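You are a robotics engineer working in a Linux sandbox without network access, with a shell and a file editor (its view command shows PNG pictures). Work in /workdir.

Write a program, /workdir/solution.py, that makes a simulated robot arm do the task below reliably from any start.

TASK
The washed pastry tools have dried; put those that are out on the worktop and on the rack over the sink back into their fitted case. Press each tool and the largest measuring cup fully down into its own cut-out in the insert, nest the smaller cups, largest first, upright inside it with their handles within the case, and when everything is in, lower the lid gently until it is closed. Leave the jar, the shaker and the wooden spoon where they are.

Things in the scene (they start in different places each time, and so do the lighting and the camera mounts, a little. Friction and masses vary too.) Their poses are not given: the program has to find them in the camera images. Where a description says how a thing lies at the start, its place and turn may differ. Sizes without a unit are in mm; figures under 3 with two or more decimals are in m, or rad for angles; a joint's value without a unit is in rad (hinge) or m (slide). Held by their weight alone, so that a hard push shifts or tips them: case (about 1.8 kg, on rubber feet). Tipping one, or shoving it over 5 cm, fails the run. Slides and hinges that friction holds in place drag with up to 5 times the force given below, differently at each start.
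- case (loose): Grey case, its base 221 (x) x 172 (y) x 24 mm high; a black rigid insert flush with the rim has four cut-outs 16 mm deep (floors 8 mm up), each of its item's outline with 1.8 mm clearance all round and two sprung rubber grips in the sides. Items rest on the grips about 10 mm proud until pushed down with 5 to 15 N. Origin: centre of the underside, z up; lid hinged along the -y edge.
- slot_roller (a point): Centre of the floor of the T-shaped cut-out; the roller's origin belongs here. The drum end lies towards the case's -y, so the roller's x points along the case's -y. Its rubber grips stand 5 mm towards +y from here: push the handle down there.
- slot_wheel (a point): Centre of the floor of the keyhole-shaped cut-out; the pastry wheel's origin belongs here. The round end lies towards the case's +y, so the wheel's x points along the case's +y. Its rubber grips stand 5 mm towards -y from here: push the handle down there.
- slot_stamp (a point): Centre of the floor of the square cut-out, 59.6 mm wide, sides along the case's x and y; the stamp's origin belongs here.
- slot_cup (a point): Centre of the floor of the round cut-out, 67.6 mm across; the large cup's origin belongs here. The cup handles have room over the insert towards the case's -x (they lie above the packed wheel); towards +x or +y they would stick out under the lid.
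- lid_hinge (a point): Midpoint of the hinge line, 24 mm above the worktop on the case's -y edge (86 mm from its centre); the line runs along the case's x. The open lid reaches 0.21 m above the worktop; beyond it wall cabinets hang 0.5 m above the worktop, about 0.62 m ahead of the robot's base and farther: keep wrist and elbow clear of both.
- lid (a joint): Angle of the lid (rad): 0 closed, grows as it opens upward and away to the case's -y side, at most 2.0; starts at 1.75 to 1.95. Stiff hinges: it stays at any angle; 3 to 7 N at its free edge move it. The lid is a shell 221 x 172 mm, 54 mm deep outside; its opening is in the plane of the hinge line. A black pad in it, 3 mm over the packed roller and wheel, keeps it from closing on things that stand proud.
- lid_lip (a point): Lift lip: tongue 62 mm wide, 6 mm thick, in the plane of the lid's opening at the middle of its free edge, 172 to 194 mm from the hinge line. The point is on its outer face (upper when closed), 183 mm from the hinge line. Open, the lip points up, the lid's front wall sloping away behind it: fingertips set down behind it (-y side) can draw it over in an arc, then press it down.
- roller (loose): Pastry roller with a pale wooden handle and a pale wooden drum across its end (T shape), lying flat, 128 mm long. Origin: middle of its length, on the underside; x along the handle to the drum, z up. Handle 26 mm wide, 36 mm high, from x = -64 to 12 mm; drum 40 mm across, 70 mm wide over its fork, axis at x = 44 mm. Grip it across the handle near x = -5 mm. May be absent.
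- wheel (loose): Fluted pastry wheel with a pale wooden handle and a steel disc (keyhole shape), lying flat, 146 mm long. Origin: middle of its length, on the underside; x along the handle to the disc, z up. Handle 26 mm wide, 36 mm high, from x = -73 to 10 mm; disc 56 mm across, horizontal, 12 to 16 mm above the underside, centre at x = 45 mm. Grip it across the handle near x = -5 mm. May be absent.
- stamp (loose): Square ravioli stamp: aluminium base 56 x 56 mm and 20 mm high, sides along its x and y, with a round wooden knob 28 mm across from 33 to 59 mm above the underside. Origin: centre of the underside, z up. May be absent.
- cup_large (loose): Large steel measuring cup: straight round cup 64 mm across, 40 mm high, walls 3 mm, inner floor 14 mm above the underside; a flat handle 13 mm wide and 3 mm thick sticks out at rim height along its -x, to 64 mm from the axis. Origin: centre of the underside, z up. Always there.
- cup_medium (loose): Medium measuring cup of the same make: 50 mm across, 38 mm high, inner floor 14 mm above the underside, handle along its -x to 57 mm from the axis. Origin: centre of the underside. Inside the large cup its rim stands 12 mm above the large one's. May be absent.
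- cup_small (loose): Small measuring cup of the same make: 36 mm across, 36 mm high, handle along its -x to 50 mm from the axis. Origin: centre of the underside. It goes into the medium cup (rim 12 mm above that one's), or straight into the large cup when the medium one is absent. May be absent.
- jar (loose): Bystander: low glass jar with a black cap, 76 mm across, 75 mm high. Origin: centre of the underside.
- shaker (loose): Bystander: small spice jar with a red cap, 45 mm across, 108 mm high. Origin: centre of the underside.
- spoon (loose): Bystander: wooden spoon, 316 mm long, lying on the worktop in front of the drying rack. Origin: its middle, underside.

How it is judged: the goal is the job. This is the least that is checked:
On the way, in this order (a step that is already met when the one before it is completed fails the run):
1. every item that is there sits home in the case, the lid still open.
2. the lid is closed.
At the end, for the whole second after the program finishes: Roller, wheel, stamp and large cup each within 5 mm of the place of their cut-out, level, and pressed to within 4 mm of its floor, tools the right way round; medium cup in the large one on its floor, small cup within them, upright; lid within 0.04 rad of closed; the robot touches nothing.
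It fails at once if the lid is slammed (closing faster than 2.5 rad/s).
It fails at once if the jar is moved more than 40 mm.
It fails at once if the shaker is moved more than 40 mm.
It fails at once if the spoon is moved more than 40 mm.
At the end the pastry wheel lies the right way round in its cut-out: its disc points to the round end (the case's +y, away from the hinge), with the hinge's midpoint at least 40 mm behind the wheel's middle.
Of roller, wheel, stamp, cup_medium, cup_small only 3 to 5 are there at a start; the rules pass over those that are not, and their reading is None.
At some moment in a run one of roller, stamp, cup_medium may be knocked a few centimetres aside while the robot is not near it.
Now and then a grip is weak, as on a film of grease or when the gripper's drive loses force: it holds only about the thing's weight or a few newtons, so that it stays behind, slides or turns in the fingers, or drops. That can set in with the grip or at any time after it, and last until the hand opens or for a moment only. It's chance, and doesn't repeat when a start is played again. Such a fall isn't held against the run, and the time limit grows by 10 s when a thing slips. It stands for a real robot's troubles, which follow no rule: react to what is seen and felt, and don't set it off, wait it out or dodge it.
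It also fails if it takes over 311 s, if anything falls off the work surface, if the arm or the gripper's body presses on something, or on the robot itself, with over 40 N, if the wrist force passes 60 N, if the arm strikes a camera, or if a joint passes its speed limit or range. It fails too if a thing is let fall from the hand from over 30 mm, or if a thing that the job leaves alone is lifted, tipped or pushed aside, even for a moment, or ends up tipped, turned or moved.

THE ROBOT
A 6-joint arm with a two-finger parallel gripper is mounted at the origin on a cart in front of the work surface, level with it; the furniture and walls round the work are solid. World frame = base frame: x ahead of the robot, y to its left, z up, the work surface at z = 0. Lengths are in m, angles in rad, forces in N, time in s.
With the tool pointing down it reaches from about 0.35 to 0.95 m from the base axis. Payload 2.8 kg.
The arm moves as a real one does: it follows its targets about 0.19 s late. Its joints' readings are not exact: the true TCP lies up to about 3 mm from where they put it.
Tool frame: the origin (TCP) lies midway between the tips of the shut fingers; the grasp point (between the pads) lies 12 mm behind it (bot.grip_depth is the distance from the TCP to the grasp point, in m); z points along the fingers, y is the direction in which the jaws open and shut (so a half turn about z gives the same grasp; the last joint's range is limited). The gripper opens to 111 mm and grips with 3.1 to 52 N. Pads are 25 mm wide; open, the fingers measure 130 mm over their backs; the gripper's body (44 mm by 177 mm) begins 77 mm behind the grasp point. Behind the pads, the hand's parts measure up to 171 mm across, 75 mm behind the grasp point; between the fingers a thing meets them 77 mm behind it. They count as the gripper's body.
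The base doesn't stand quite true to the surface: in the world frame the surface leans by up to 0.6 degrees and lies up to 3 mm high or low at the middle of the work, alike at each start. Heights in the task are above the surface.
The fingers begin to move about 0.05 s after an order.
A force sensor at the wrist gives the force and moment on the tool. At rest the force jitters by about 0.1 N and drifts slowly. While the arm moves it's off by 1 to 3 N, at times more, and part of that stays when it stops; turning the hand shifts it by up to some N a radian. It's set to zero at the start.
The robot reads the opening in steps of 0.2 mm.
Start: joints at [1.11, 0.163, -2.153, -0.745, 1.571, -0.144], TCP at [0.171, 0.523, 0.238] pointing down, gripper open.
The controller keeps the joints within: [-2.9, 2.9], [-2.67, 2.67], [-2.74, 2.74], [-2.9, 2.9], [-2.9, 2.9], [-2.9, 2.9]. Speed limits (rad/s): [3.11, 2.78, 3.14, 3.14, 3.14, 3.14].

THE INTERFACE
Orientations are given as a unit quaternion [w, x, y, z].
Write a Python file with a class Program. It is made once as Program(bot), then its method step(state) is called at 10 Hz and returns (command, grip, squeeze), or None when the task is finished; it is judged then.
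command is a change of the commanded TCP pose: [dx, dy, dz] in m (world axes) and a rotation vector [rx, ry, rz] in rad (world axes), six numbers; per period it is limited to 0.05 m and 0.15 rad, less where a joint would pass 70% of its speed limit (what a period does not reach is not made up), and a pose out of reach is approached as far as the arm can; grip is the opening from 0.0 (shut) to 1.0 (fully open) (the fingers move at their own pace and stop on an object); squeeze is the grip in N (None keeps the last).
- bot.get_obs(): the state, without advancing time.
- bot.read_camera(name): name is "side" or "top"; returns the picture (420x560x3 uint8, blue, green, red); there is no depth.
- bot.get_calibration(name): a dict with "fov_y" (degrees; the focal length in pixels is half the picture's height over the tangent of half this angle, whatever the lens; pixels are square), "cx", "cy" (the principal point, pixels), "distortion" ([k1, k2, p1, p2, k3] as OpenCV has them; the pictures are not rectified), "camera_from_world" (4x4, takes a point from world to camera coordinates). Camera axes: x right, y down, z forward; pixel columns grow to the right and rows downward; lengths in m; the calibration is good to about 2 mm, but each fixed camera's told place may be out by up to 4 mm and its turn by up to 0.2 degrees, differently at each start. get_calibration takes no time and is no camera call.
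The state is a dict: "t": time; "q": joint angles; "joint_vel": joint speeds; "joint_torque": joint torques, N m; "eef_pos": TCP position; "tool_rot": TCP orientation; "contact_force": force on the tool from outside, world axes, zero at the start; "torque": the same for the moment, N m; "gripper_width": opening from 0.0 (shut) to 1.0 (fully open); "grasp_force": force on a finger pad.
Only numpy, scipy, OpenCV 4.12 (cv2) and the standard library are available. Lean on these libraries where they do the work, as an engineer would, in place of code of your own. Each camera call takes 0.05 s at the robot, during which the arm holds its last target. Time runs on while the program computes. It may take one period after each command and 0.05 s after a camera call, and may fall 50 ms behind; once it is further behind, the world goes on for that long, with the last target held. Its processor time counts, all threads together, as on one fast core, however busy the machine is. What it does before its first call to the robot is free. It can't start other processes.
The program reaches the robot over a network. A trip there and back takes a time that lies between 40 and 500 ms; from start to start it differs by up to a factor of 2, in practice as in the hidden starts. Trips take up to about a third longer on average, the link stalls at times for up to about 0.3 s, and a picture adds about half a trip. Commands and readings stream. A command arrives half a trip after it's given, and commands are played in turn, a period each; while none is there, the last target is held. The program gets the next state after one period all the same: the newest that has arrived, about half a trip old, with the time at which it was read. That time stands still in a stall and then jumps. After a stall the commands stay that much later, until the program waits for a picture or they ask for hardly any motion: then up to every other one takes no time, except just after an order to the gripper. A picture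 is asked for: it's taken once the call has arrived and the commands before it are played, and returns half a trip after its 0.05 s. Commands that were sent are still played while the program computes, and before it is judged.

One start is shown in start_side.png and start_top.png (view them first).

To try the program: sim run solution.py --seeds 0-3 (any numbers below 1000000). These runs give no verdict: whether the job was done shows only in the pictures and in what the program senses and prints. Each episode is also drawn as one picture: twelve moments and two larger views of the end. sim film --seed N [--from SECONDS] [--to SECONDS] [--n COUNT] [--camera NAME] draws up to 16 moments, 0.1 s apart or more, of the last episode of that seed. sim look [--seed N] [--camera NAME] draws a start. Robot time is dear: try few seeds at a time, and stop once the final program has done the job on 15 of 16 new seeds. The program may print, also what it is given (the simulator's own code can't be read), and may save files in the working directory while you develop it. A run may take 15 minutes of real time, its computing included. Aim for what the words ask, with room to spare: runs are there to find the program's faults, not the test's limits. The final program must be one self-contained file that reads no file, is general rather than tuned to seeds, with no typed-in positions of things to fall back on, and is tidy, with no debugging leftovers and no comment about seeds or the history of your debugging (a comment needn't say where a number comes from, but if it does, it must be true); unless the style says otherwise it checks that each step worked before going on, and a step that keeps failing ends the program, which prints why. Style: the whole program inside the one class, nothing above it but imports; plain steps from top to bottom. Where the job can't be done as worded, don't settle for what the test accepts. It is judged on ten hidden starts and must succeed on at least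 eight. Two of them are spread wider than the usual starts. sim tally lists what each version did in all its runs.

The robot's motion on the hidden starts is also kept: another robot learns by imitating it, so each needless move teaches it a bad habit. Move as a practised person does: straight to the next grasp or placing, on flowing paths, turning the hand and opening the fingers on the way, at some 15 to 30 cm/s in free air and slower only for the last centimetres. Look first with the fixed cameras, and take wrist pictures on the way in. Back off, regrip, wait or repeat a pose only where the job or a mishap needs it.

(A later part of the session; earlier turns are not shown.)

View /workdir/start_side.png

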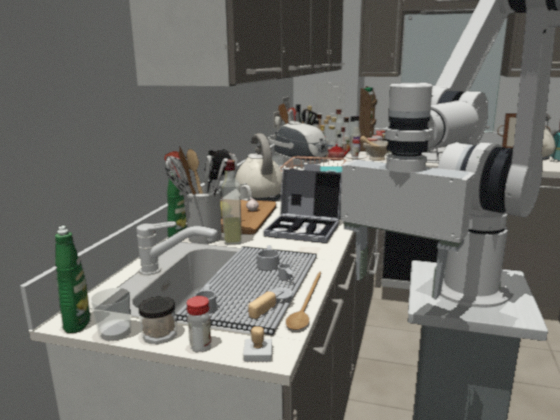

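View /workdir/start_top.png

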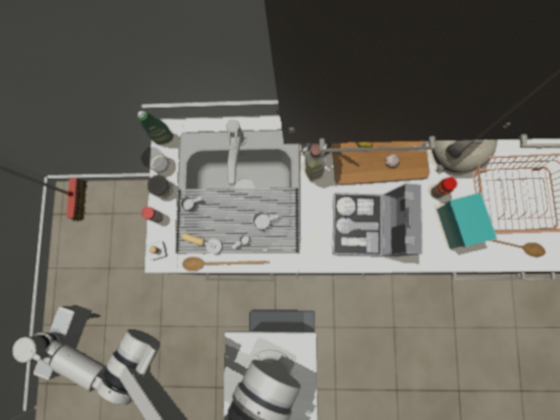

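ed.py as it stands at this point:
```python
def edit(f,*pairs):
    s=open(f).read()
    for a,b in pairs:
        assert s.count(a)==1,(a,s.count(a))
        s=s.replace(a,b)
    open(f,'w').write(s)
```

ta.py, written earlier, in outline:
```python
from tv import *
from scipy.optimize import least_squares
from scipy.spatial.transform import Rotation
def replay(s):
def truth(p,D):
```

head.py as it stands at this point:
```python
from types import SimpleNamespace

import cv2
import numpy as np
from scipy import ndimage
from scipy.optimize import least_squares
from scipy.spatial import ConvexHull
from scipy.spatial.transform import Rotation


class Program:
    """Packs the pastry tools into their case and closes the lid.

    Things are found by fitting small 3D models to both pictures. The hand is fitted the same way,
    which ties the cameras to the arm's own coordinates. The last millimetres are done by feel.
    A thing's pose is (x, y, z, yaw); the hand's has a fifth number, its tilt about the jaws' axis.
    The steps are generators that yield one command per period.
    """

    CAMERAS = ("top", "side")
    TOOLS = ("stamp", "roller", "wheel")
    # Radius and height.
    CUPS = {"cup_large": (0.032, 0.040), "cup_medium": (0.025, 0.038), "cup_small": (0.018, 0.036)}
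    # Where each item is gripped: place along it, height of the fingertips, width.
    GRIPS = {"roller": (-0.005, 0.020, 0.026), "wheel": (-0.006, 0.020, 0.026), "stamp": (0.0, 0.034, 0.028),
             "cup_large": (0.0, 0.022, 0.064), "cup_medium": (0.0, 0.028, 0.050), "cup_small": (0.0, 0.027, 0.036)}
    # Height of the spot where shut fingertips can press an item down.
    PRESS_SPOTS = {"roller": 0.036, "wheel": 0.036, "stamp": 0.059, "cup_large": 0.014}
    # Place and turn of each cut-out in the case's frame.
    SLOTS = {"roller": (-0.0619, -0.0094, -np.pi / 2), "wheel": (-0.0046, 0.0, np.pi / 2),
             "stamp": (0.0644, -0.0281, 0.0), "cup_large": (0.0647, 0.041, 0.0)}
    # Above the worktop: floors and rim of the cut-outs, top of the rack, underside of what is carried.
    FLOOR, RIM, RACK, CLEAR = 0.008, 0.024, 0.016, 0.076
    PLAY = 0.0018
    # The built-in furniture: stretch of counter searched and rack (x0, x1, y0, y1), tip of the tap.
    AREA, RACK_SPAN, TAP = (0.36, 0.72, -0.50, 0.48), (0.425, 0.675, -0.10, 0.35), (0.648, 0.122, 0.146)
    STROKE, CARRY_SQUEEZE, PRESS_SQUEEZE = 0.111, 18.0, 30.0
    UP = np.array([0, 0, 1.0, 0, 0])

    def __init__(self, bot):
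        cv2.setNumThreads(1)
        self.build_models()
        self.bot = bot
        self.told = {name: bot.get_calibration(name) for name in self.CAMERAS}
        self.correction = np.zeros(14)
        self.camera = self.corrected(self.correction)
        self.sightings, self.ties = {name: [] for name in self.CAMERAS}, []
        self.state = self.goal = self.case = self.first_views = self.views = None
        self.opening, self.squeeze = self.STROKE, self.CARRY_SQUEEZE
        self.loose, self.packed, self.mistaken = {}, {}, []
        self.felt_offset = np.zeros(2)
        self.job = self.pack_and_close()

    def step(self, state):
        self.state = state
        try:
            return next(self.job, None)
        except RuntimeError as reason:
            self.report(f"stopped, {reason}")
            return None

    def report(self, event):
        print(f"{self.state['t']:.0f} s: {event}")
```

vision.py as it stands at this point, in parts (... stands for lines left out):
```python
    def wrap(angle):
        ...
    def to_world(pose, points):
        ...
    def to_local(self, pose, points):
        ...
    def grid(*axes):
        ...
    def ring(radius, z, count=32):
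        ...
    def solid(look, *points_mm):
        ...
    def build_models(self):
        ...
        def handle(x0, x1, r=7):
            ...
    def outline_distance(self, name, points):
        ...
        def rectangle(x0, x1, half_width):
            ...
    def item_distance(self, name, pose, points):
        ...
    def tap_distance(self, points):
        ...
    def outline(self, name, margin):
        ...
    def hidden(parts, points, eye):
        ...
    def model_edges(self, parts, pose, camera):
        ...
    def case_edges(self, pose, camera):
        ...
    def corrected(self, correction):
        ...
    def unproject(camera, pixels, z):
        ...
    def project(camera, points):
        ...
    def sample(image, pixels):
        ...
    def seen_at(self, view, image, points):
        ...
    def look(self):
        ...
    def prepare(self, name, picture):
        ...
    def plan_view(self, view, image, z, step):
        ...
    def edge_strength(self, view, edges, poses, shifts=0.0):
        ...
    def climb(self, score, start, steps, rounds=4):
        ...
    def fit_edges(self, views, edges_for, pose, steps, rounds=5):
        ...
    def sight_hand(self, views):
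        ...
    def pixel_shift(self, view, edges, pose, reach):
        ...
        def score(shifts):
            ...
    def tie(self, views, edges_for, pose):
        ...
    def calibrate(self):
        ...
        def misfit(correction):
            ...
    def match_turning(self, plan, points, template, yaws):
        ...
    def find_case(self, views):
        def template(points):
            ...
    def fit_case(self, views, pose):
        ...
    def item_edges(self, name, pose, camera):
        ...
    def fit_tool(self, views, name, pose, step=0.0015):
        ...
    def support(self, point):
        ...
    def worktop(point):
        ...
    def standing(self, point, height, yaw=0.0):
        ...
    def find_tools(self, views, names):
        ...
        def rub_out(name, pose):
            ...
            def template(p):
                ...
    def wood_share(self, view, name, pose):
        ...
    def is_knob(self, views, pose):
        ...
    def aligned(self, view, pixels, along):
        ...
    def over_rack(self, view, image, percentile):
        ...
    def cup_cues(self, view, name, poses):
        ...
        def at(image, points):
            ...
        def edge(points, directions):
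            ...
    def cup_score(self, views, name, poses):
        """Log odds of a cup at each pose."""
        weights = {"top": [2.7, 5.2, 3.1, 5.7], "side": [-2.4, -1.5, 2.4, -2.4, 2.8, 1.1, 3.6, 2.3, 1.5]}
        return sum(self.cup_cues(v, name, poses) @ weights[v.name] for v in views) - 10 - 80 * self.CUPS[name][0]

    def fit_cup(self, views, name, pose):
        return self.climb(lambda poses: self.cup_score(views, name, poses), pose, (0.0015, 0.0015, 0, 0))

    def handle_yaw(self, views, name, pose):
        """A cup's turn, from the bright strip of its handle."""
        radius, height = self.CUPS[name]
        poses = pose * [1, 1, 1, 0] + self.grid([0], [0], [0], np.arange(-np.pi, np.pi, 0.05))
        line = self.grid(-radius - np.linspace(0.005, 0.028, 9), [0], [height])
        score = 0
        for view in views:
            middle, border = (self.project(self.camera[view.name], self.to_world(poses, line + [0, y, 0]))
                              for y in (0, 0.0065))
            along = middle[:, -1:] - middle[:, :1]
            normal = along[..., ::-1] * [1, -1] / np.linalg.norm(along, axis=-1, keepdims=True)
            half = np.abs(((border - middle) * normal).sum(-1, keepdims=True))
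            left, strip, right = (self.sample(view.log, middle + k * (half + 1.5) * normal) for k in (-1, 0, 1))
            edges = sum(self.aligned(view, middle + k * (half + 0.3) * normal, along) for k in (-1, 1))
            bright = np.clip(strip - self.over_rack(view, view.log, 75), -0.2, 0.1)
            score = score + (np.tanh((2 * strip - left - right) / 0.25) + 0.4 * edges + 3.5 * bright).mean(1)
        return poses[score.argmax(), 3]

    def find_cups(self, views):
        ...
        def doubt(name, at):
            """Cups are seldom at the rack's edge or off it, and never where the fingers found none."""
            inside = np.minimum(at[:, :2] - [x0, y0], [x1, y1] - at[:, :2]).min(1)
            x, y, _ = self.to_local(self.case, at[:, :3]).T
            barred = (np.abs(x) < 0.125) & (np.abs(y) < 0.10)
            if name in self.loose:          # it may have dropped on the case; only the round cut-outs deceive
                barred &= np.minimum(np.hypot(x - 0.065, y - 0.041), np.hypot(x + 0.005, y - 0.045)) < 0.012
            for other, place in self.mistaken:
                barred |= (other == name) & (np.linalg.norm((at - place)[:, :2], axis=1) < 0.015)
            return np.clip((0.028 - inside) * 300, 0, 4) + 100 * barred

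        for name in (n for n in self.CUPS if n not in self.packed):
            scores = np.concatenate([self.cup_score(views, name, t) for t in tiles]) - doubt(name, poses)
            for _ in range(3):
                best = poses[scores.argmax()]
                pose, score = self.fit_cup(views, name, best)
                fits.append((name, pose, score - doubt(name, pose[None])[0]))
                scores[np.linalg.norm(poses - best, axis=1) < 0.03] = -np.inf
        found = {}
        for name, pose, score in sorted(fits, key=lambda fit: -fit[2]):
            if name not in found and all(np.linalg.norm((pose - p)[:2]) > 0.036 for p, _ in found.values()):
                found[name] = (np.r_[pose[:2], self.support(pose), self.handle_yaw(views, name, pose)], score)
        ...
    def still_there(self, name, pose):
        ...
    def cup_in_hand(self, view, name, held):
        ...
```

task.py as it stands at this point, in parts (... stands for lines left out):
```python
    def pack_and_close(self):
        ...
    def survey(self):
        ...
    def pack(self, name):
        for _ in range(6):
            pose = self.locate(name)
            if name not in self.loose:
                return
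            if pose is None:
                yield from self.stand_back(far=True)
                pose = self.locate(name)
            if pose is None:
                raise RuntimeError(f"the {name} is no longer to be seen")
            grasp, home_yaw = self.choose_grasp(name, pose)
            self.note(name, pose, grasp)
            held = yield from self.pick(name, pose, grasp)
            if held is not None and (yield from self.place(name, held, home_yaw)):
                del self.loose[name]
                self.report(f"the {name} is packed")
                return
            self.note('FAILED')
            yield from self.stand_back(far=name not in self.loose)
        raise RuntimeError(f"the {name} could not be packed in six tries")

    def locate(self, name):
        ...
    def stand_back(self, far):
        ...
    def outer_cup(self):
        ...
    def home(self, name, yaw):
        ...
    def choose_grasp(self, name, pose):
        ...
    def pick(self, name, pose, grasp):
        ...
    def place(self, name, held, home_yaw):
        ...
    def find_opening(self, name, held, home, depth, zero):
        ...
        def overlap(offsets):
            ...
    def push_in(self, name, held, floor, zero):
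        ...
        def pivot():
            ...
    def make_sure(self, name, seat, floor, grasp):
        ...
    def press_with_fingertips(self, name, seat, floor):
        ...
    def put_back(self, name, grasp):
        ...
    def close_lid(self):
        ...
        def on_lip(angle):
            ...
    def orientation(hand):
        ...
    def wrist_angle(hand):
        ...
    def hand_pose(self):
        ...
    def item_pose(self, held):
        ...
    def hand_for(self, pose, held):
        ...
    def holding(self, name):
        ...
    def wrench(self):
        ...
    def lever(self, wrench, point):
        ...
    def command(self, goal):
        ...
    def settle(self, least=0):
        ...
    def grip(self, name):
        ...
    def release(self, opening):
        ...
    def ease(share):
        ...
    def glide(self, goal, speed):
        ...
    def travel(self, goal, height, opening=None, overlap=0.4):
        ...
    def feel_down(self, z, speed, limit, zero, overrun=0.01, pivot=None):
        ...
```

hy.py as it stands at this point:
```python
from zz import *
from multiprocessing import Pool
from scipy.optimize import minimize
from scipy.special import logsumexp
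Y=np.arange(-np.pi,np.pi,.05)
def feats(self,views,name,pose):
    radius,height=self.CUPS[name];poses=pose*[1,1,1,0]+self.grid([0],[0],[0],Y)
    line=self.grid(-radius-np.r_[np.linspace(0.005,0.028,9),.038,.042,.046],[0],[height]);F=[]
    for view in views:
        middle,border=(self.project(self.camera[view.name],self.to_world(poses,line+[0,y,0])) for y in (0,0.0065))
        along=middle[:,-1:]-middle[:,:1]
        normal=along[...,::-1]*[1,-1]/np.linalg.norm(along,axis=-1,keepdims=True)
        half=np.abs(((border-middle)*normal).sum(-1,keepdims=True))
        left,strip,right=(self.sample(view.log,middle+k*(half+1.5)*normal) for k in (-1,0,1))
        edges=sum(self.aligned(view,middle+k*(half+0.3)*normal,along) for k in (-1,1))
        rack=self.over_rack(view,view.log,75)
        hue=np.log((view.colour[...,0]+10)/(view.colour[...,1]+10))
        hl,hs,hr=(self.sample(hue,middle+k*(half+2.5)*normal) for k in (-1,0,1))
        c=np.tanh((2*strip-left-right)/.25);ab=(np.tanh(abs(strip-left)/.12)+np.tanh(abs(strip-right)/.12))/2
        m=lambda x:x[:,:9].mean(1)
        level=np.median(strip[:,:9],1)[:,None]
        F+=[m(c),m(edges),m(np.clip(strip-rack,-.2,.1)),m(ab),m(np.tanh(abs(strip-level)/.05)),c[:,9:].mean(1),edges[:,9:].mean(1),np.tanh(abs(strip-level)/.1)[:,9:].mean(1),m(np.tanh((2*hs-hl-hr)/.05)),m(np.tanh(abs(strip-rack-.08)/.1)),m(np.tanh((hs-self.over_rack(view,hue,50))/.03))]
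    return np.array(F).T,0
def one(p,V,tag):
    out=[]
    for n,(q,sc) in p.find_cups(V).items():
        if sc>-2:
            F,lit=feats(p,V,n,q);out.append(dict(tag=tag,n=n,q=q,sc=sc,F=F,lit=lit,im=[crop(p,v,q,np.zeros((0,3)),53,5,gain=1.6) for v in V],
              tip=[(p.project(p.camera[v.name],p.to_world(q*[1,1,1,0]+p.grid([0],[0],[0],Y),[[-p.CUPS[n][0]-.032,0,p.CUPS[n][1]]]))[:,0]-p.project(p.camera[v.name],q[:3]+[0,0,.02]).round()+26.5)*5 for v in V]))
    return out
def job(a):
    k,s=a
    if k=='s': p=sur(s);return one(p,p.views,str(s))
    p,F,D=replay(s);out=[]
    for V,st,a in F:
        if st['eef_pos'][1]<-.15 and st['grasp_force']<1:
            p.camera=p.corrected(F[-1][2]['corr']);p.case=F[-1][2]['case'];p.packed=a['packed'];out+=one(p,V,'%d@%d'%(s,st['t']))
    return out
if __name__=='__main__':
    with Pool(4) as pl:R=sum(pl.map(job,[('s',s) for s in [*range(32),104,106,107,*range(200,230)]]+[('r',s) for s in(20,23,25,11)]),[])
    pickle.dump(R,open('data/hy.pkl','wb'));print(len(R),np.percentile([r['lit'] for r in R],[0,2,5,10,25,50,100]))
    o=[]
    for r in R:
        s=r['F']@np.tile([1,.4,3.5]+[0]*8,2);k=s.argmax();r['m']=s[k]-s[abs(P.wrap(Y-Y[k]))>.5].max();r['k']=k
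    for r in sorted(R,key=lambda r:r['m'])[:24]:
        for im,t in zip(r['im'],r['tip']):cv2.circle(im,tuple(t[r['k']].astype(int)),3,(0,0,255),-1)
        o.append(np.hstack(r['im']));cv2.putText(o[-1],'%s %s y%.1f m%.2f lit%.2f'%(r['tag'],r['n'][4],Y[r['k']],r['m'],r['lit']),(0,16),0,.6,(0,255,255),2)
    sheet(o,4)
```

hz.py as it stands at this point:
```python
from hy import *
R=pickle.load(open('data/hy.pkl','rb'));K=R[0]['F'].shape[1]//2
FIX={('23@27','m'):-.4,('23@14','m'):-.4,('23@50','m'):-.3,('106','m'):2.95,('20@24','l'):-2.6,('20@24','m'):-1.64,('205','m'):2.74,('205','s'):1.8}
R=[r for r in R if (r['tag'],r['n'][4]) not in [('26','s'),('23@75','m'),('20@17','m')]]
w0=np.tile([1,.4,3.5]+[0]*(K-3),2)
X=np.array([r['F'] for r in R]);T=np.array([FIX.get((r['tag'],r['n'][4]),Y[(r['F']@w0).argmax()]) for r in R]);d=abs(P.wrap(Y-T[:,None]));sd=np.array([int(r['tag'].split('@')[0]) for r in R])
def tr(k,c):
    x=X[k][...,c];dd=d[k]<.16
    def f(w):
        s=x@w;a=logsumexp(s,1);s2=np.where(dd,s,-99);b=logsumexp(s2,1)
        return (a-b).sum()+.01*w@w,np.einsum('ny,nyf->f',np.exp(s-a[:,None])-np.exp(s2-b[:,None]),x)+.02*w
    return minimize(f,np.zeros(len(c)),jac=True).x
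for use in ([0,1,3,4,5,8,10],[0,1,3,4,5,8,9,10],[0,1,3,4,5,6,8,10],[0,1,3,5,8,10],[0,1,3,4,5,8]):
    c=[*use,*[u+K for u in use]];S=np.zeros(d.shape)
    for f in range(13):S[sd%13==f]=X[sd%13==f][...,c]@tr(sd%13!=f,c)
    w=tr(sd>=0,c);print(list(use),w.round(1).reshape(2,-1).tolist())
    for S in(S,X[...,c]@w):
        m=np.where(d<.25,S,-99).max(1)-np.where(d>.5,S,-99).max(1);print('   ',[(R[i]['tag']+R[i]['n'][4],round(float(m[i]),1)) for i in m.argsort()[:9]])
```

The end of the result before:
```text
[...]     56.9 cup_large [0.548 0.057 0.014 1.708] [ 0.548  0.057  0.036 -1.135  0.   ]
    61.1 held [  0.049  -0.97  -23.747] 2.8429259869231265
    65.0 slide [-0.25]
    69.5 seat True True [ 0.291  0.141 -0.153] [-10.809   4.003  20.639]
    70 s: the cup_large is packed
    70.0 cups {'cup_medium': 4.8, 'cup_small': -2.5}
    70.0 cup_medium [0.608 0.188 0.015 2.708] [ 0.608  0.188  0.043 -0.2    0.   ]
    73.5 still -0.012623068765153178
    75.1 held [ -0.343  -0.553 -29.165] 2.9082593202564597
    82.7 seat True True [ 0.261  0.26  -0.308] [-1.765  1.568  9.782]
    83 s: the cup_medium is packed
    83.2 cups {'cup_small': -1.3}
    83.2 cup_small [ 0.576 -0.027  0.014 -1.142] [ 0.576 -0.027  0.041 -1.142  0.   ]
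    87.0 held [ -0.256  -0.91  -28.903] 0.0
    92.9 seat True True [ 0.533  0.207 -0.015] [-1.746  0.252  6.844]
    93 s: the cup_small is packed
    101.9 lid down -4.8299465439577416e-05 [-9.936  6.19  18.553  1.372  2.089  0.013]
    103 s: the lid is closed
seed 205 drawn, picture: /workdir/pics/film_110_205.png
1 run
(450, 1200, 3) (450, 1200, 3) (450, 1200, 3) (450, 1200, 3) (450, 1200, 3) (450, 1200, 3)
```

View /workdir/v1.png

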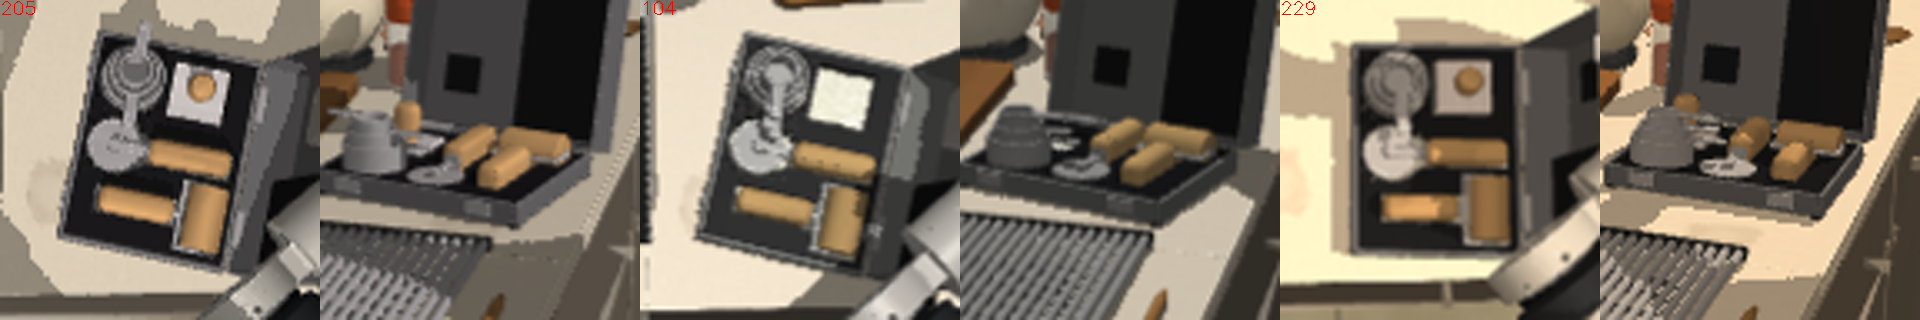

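```bash
cd /workdir && python3 - <<'E'
from ed import edit
edit('head.py',("self.loose, self.packed, self.mistaken = {}, {}, []\n","self.loose, self.packed, self.mistaken = {}, {}, []\n        self.handle_votes = {name: [] for name in self.CUPS}\n"))
edit('vision.py',
('''    def handle_yaw(self, views, name, pose):
        """A cup's turn, from its handle: an even, bluish and mostly bright strip that ends at its tip."""
''','''    def handle_yaw(self, views, name, pose, odds):
        """A cup's turn, from its handle: an even, bluish and mostly bright strip that ends at its tip.

        All pictures that showed the cup at this place have a vote, the clearer ones a larger one.
        """
'''),
("""        return poses[score.argmax(), 3]
""","""        self.handle_votes[name].append((pose[:2], score * np.exp(odds / 2)))
        votes = sum(vote for place, vote in self.handle_votes[name] if np.linalg.norm(place - pose[:2]) < 0.008)
        return poses[votes.argmax(), 3]
"""),
("""                found[name] = (np.r_[pose[:2], self.support(pose), self.handle_yaw(views, name, pose)], score)""",
"""                found[name] = (np.r_[pose[:2], self.support(pose), self.handle_yaw(views, name, pose, score)], score)"""))
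edit('task.py',("""            self.note('FAILED')
""","""            self.note('FAILED')
            self.handle_votes[name] = []
"""))
E
python3 - <<'E'
from ta import *
o=[]
for s in (205,20,23):
    p,F,D=replay(s);print(s)
    for V,st,a in F:
        if st['t']<1 or (st['eef_pos'][1]<-.15 and st['grasp_force']<1):
            p.camera=p.corrected(F[-1][2]['corr']);p.case=F[-1][2]['case'];p.packed=a['packed']
            f=p.find_cups(V);print('  %5.1f'%st['t'],*['%s %5.1f (%.0f %.0f %.1f | %.1f)'%(n[4],f[n][1],*f[n][0][:2]*1e3,f[n][0][3],p.handle_votes[n][-1][1].argmax()*.05-np.pi) for n in p.CUPS if n in f])
            if s==205:o.append(np.hstack([crop(p,v,np.array([.576,-.027,.014,0]),np.zeros((0,3)),53,6,gain=1.6) for v in V]))
sheet(o,3)
E
```

View /workdir/v.png

```text
205
    0.3 l   1.4 (547 57 -1.4 | -1.4) m   6.3 (608 188 2.8 | 2.8) s   2.4 (576 -26 1.9 | 1.9)
   17.4 l   2.1 (548 57 -1.4 | 1.7) m   0.1 (608 188 2.8 | 2.8) s  -2.0 (472 -7 -0.9 | -0.9)
   37.6 l   1.1 (547 58 -1.4 | -1.4) m   4.9 (607 188 2.8 | 2.8) s  -1.6 (472 -6 -0.9 | -0.9)
   56.9 l   1.2 (547 57 -1.4 | 1.7) m   4.3 (608 188 2.7 | 2.7) s  -2.6 (472 -6 -0.9 | -0.9)
   70.0 m   4.8 (608 188 2.7 | 2.7) s  -2.5 (472 -6 -0.9 | -0.9)
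   83.2 s  -1.3 (576 -27 1.9 | -1.1)
20
    0.3 l   3.0 (511 -4 -2.6 | -2.6) m   3.3 (516 97 -1.7 | -1.7) s   3.3 (564 164 -2.0 | -2.0)
   17.1 l  -0.8 (514 -5 -2.6 | -2.5) m   0.0 (515 96 -1.7 | -1.7) s   3.4 (564 163 -2.0 | -2.0)
   24.8 l   6.3 (511 -1 -2.5 | -2.4) m  -0.2 (518 98 -1.7 | -1.6) s   3.6 (563 164 -2.0 | -2.0)
   38.2 m  -0.6 (516 98 -1.7 | -1.7) s   2.9 (564 163 -2.0 | -2.0)
   59.8 s   3.4 (563 164 -2.0 | -2.0)
23
    0.3 l   4.3 (612 254 -2.7 | -2.7) m   3.9 (616 45 -0.4 | -0.4) s  -3.9 (476 -7 -1.2 | -1.2)
   14.8 l   3.5 (612 254 -2.7 | -2.7) m   2.3 (615 45 -0.4 | -0.4) s  -2.8 (599 9 0.4 | 0.4)
   27.0 l   3.8 (612 254 -2.7 | -2.7) m   3.0 (615 45 -0.4 | -0.5) s  -5.0 (640 314 0.7 | 0.7)
   50.2 m   1.9 (580 -12 -0.4 | -0.4) s  -4.5 (640 314 2.9 | 2.9)
   75.8 m  -0.3 (613 -27 -0.7 | -0.7) s  -4.4 (524 289 -2.6 | -2.6)
   85.0 s  -5.6 (641 314 2.9 | 2.9)
```

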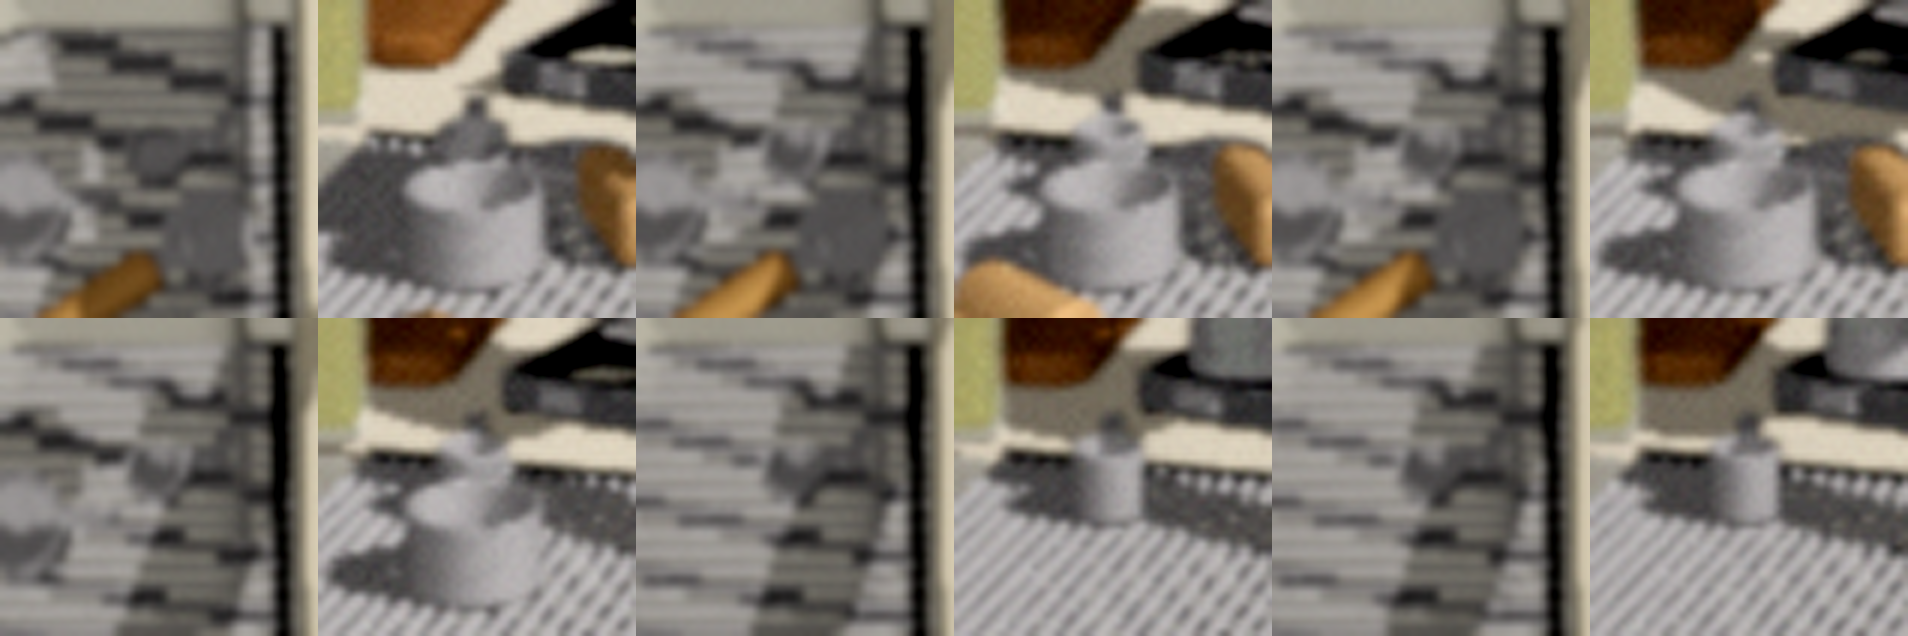

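```bash
cd /workdir && cat > hc.py <<'E'
from ta import *
def sc(p,v,n,q):
    r,h=p.CUPS[n];poses=q+p.grid([0],[0],np.arange(-3,4)*.001,np.linspace(-.3,.3,7))
    line=p.grid(-r-np.linspace(.008,.028,9),[0],[h])
    lo,mid,hi=(p.seen_at(v,v.log+v.hue,p.to_world(poses,line+[0,0,z])) for z in(-.008,0,.007))
    return np.tanh(np.minimum(mid-lo,mid-hi)/.2).mean(1).max()
o=[]
for s in (3,4,6,7,9,10,11,12,13,14,20,23,25,104,107,205,229):
    p,F,D=replay(s)
    for i,n in enumerate(D['note']):
        if n[1] in p.GRIPS:name=n[1]
        if n[1]=='held':held=np.r_[n[2]*[.001,0,.001],n[3]]
        if name in p.CUPS and n[1] in('case','seat'):
            k=[j for j,f in enumerate(F) if -.2<f[1]['t']-n[0]<.9]
            if not k:continue
            V,st,a=F[k[0]];p.camera=p.corrected(F[-1][2]['corr']);p.state=st;q=p.item_pose(held)
            t='%d %s %s %.2f %.2f %.2f'%(s,name[4],n[1],sc(p,V[1],name,q),sc(p,[f for f in F[:k[0]] if f[1]['eef_pos'][1]>-.12][-1][0][1],name,q),sc(p,V[1],name,q+[0,0,0,np.pi]))
            o.append(crop(p,V[1],q,np.zeros((0,3)),59,4));cv2.putText(o[-1],t,(0,12),0,.42,(0,255,255))
sheet(o,8)
E
python3 hc.py
```

View /workdir/v.png

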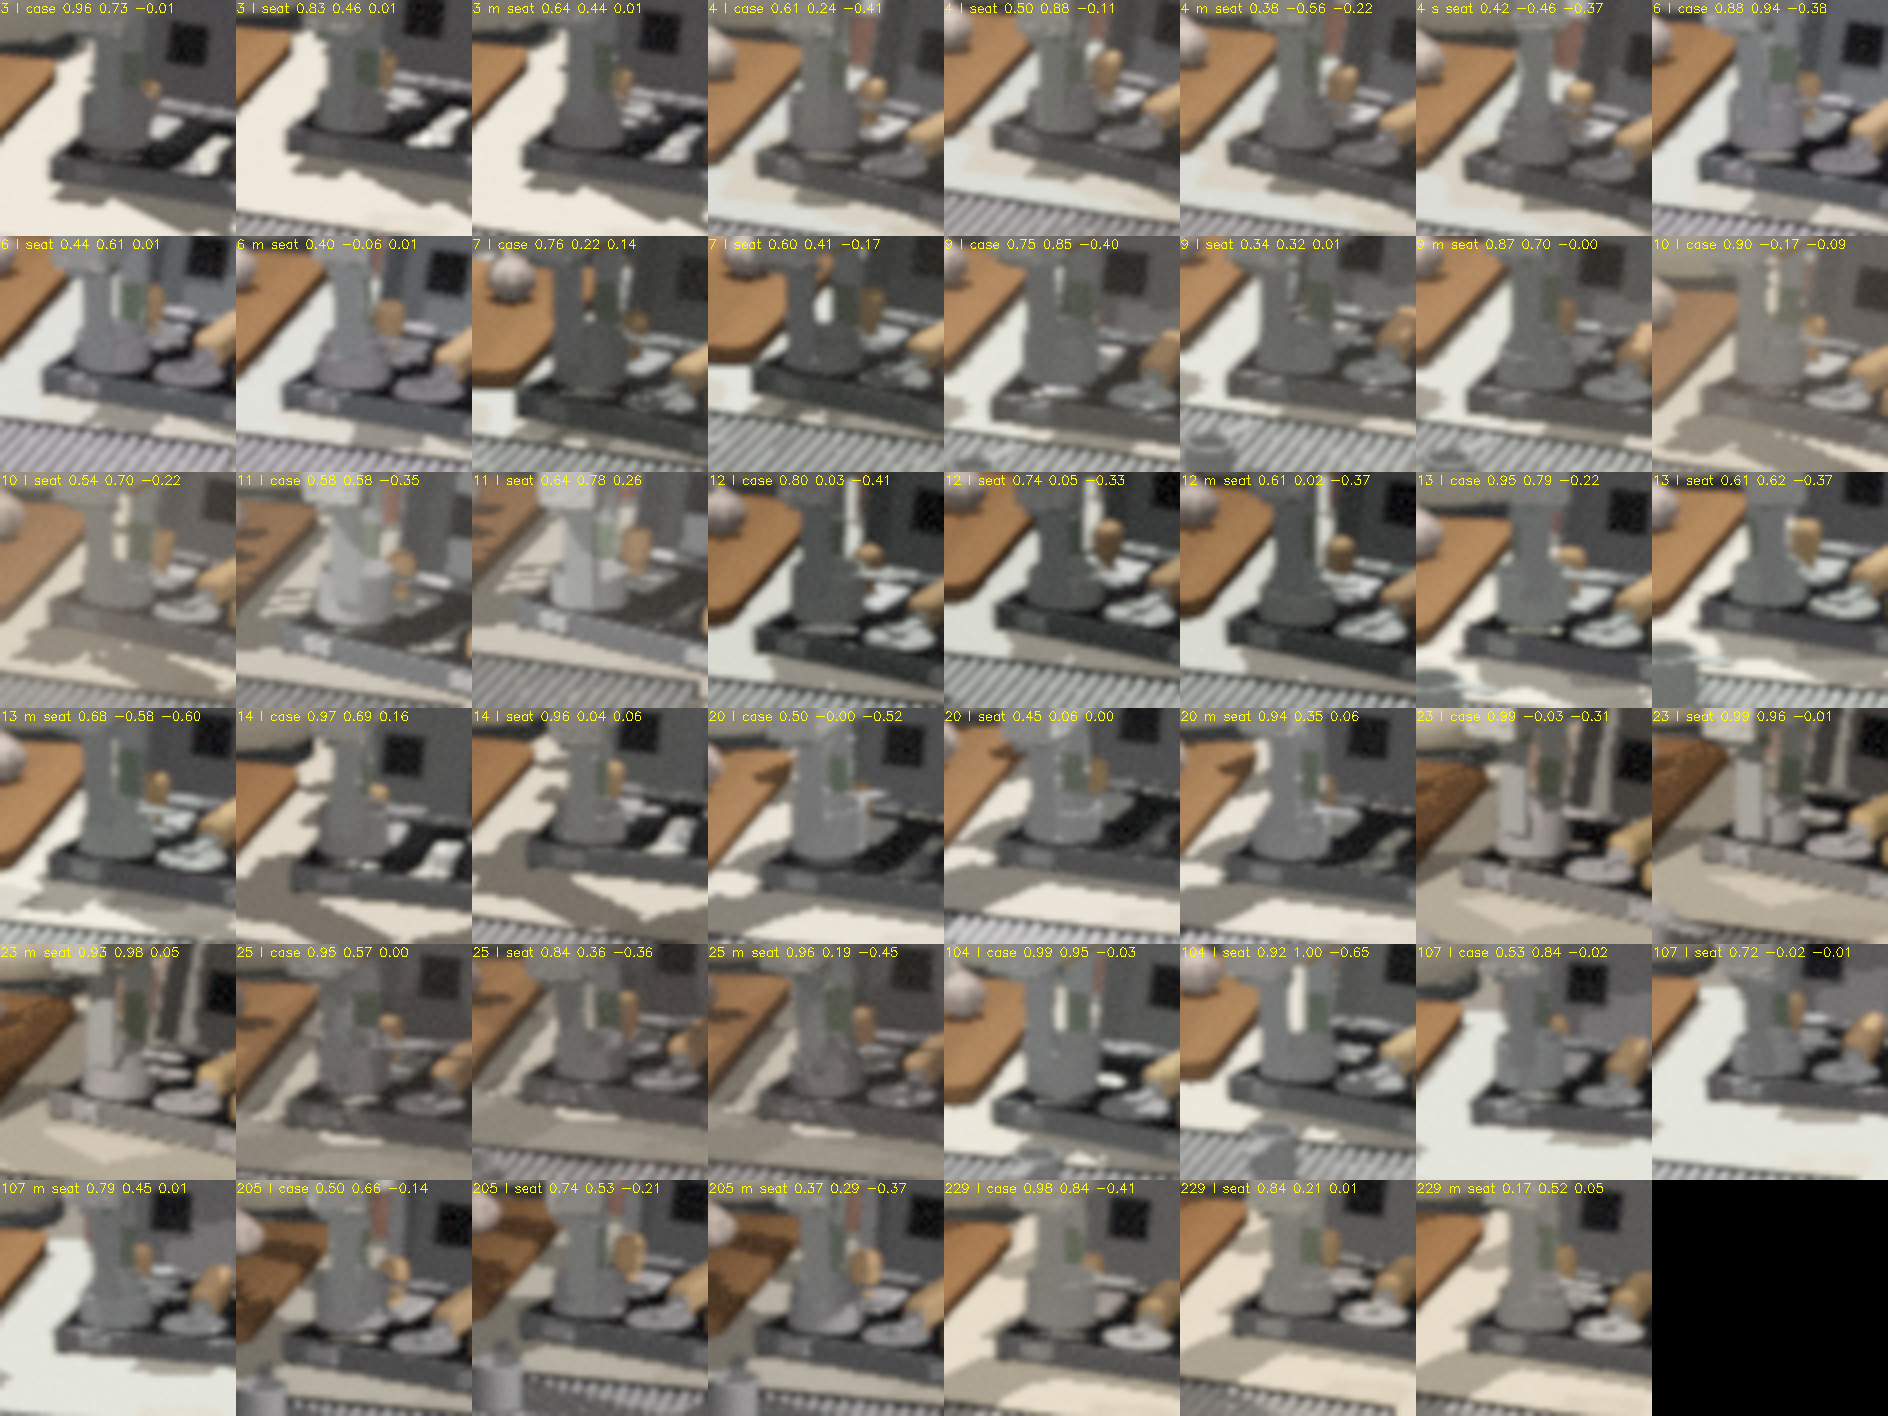

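```bash
cd /workdir && python3 - <<'E'
from ed import edit
edit('hy.py',("rack=self.over_rack(view,view.log,75)","rack=self.over_rack(view,view.log)+.05"),("self.over_rack(view,hue,50)","self.over_rack(view,hue)"),("(20,23,25,11)","(20,23,25,11,205,229,107)"),("if sc>-2:","if sc>-1.5:"))
s=open('hz.py').read()
s=s.replace("Y[(r['F']@w0).argmax()]","{'l':1.8,'s':1.85}.get(r['n'][4],r['q'][3]) if r['tag'][:3]=='205' else r['q'][3]")
import re
s=re.sub(r"for use in .*","for use in ([0,1,3,4,5,6,8,10],[0,1,3,4,5,6,7,8,10],range(K)):",s)
open('hz.py','w').write(s)
E
python3 hy.py; python3 hz.py
```

```text
221 [0. 0. 0. 0. 0. 0. 0.]
[0, 1, 3, 4, 5, 6, 8, 10] [[5.8, 0.0, 7.5, -8.5, -2.3, 2.0, 7.7, -0.5], [2.0, 5.7, 2.3, -0.5, 1.4, -1.8, 0.4, 4.1]]
    [('20@17s', -7.2), ('205@83s', -7.0), ('214l', -5.4), ('205@37l', -2.8), ('20@24l', -2.3), ('20s', -0.9), ('205s', -0.9), ('205@17l', 0.2), ('225l', 0.4)]
    [('20@17s', -1.4), ('214l', 0.1), ('20@24l', 0.9), ('20@24m', 1.3), ('205l', 1.5), ('205@83s', 1.8), ('221m', 1.9), ('205s', 2.1), ('23@27m', 2.3)]
[0, 1, 3, 4, 5, 6, 7, 8, 10] [[5.9, 0.1, 8.0, -8.3, -2.1, 2.0, 1.2, 8.1, -0.1], [2.0, 6.1, 2.4, -0.0, 1.4, -2.1, -1.5, 0.4, 4.3]]
    [('20@24m', -7.3), ('214l', -7.1), ('205@83s', -6.4), ('20@17s', -1.9), ('20@24l', -1.9), ('205@37l', -1.7), ('20s', -0.3), ('225l', 0.2), ('205s', 0.3)]
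    [('20@17s', -0.6), ('214l', 0.0), ('20@24m', 1.5), ('221m', 1.6), ('23@27m', 1.8), ('205@83s', 2.1), ('20@24l', 2.1), ('225l', 2.2), ('205l', 2.2)]
[0, 1, 2, 3, 4, 5, 6, 7, 8, 9, 10] [[6.1, 0.4, -1.8, 7.8, -8.2, -2.2, 1.7, 1.5, 8.2, 1.6, 0.2], [2.0, 6.0, 0.2, 1.5, -0.3, 1.5, -2.2, -1.3, 0.3, -2.7, 3.8]]
    [('20@17s', -8.3), ('205@83s', -7.0), ('214l', -5.7), ('205@37l', -2.0), ('20@24m', -2.0), ('20@24l', -1.3), ('11l', -0.6), ('20s', -0.5), ('225l', -0.5)]
    [('20@17s', -0.4), ('214l', -0.2), ('20@24m', 1.5), ('205l', 1.6), ('20@24l', 1.9), ('11l', 2.1), ('225l', 2.1), ('210s', 2.5), ('205@83s', 2.6)]
```

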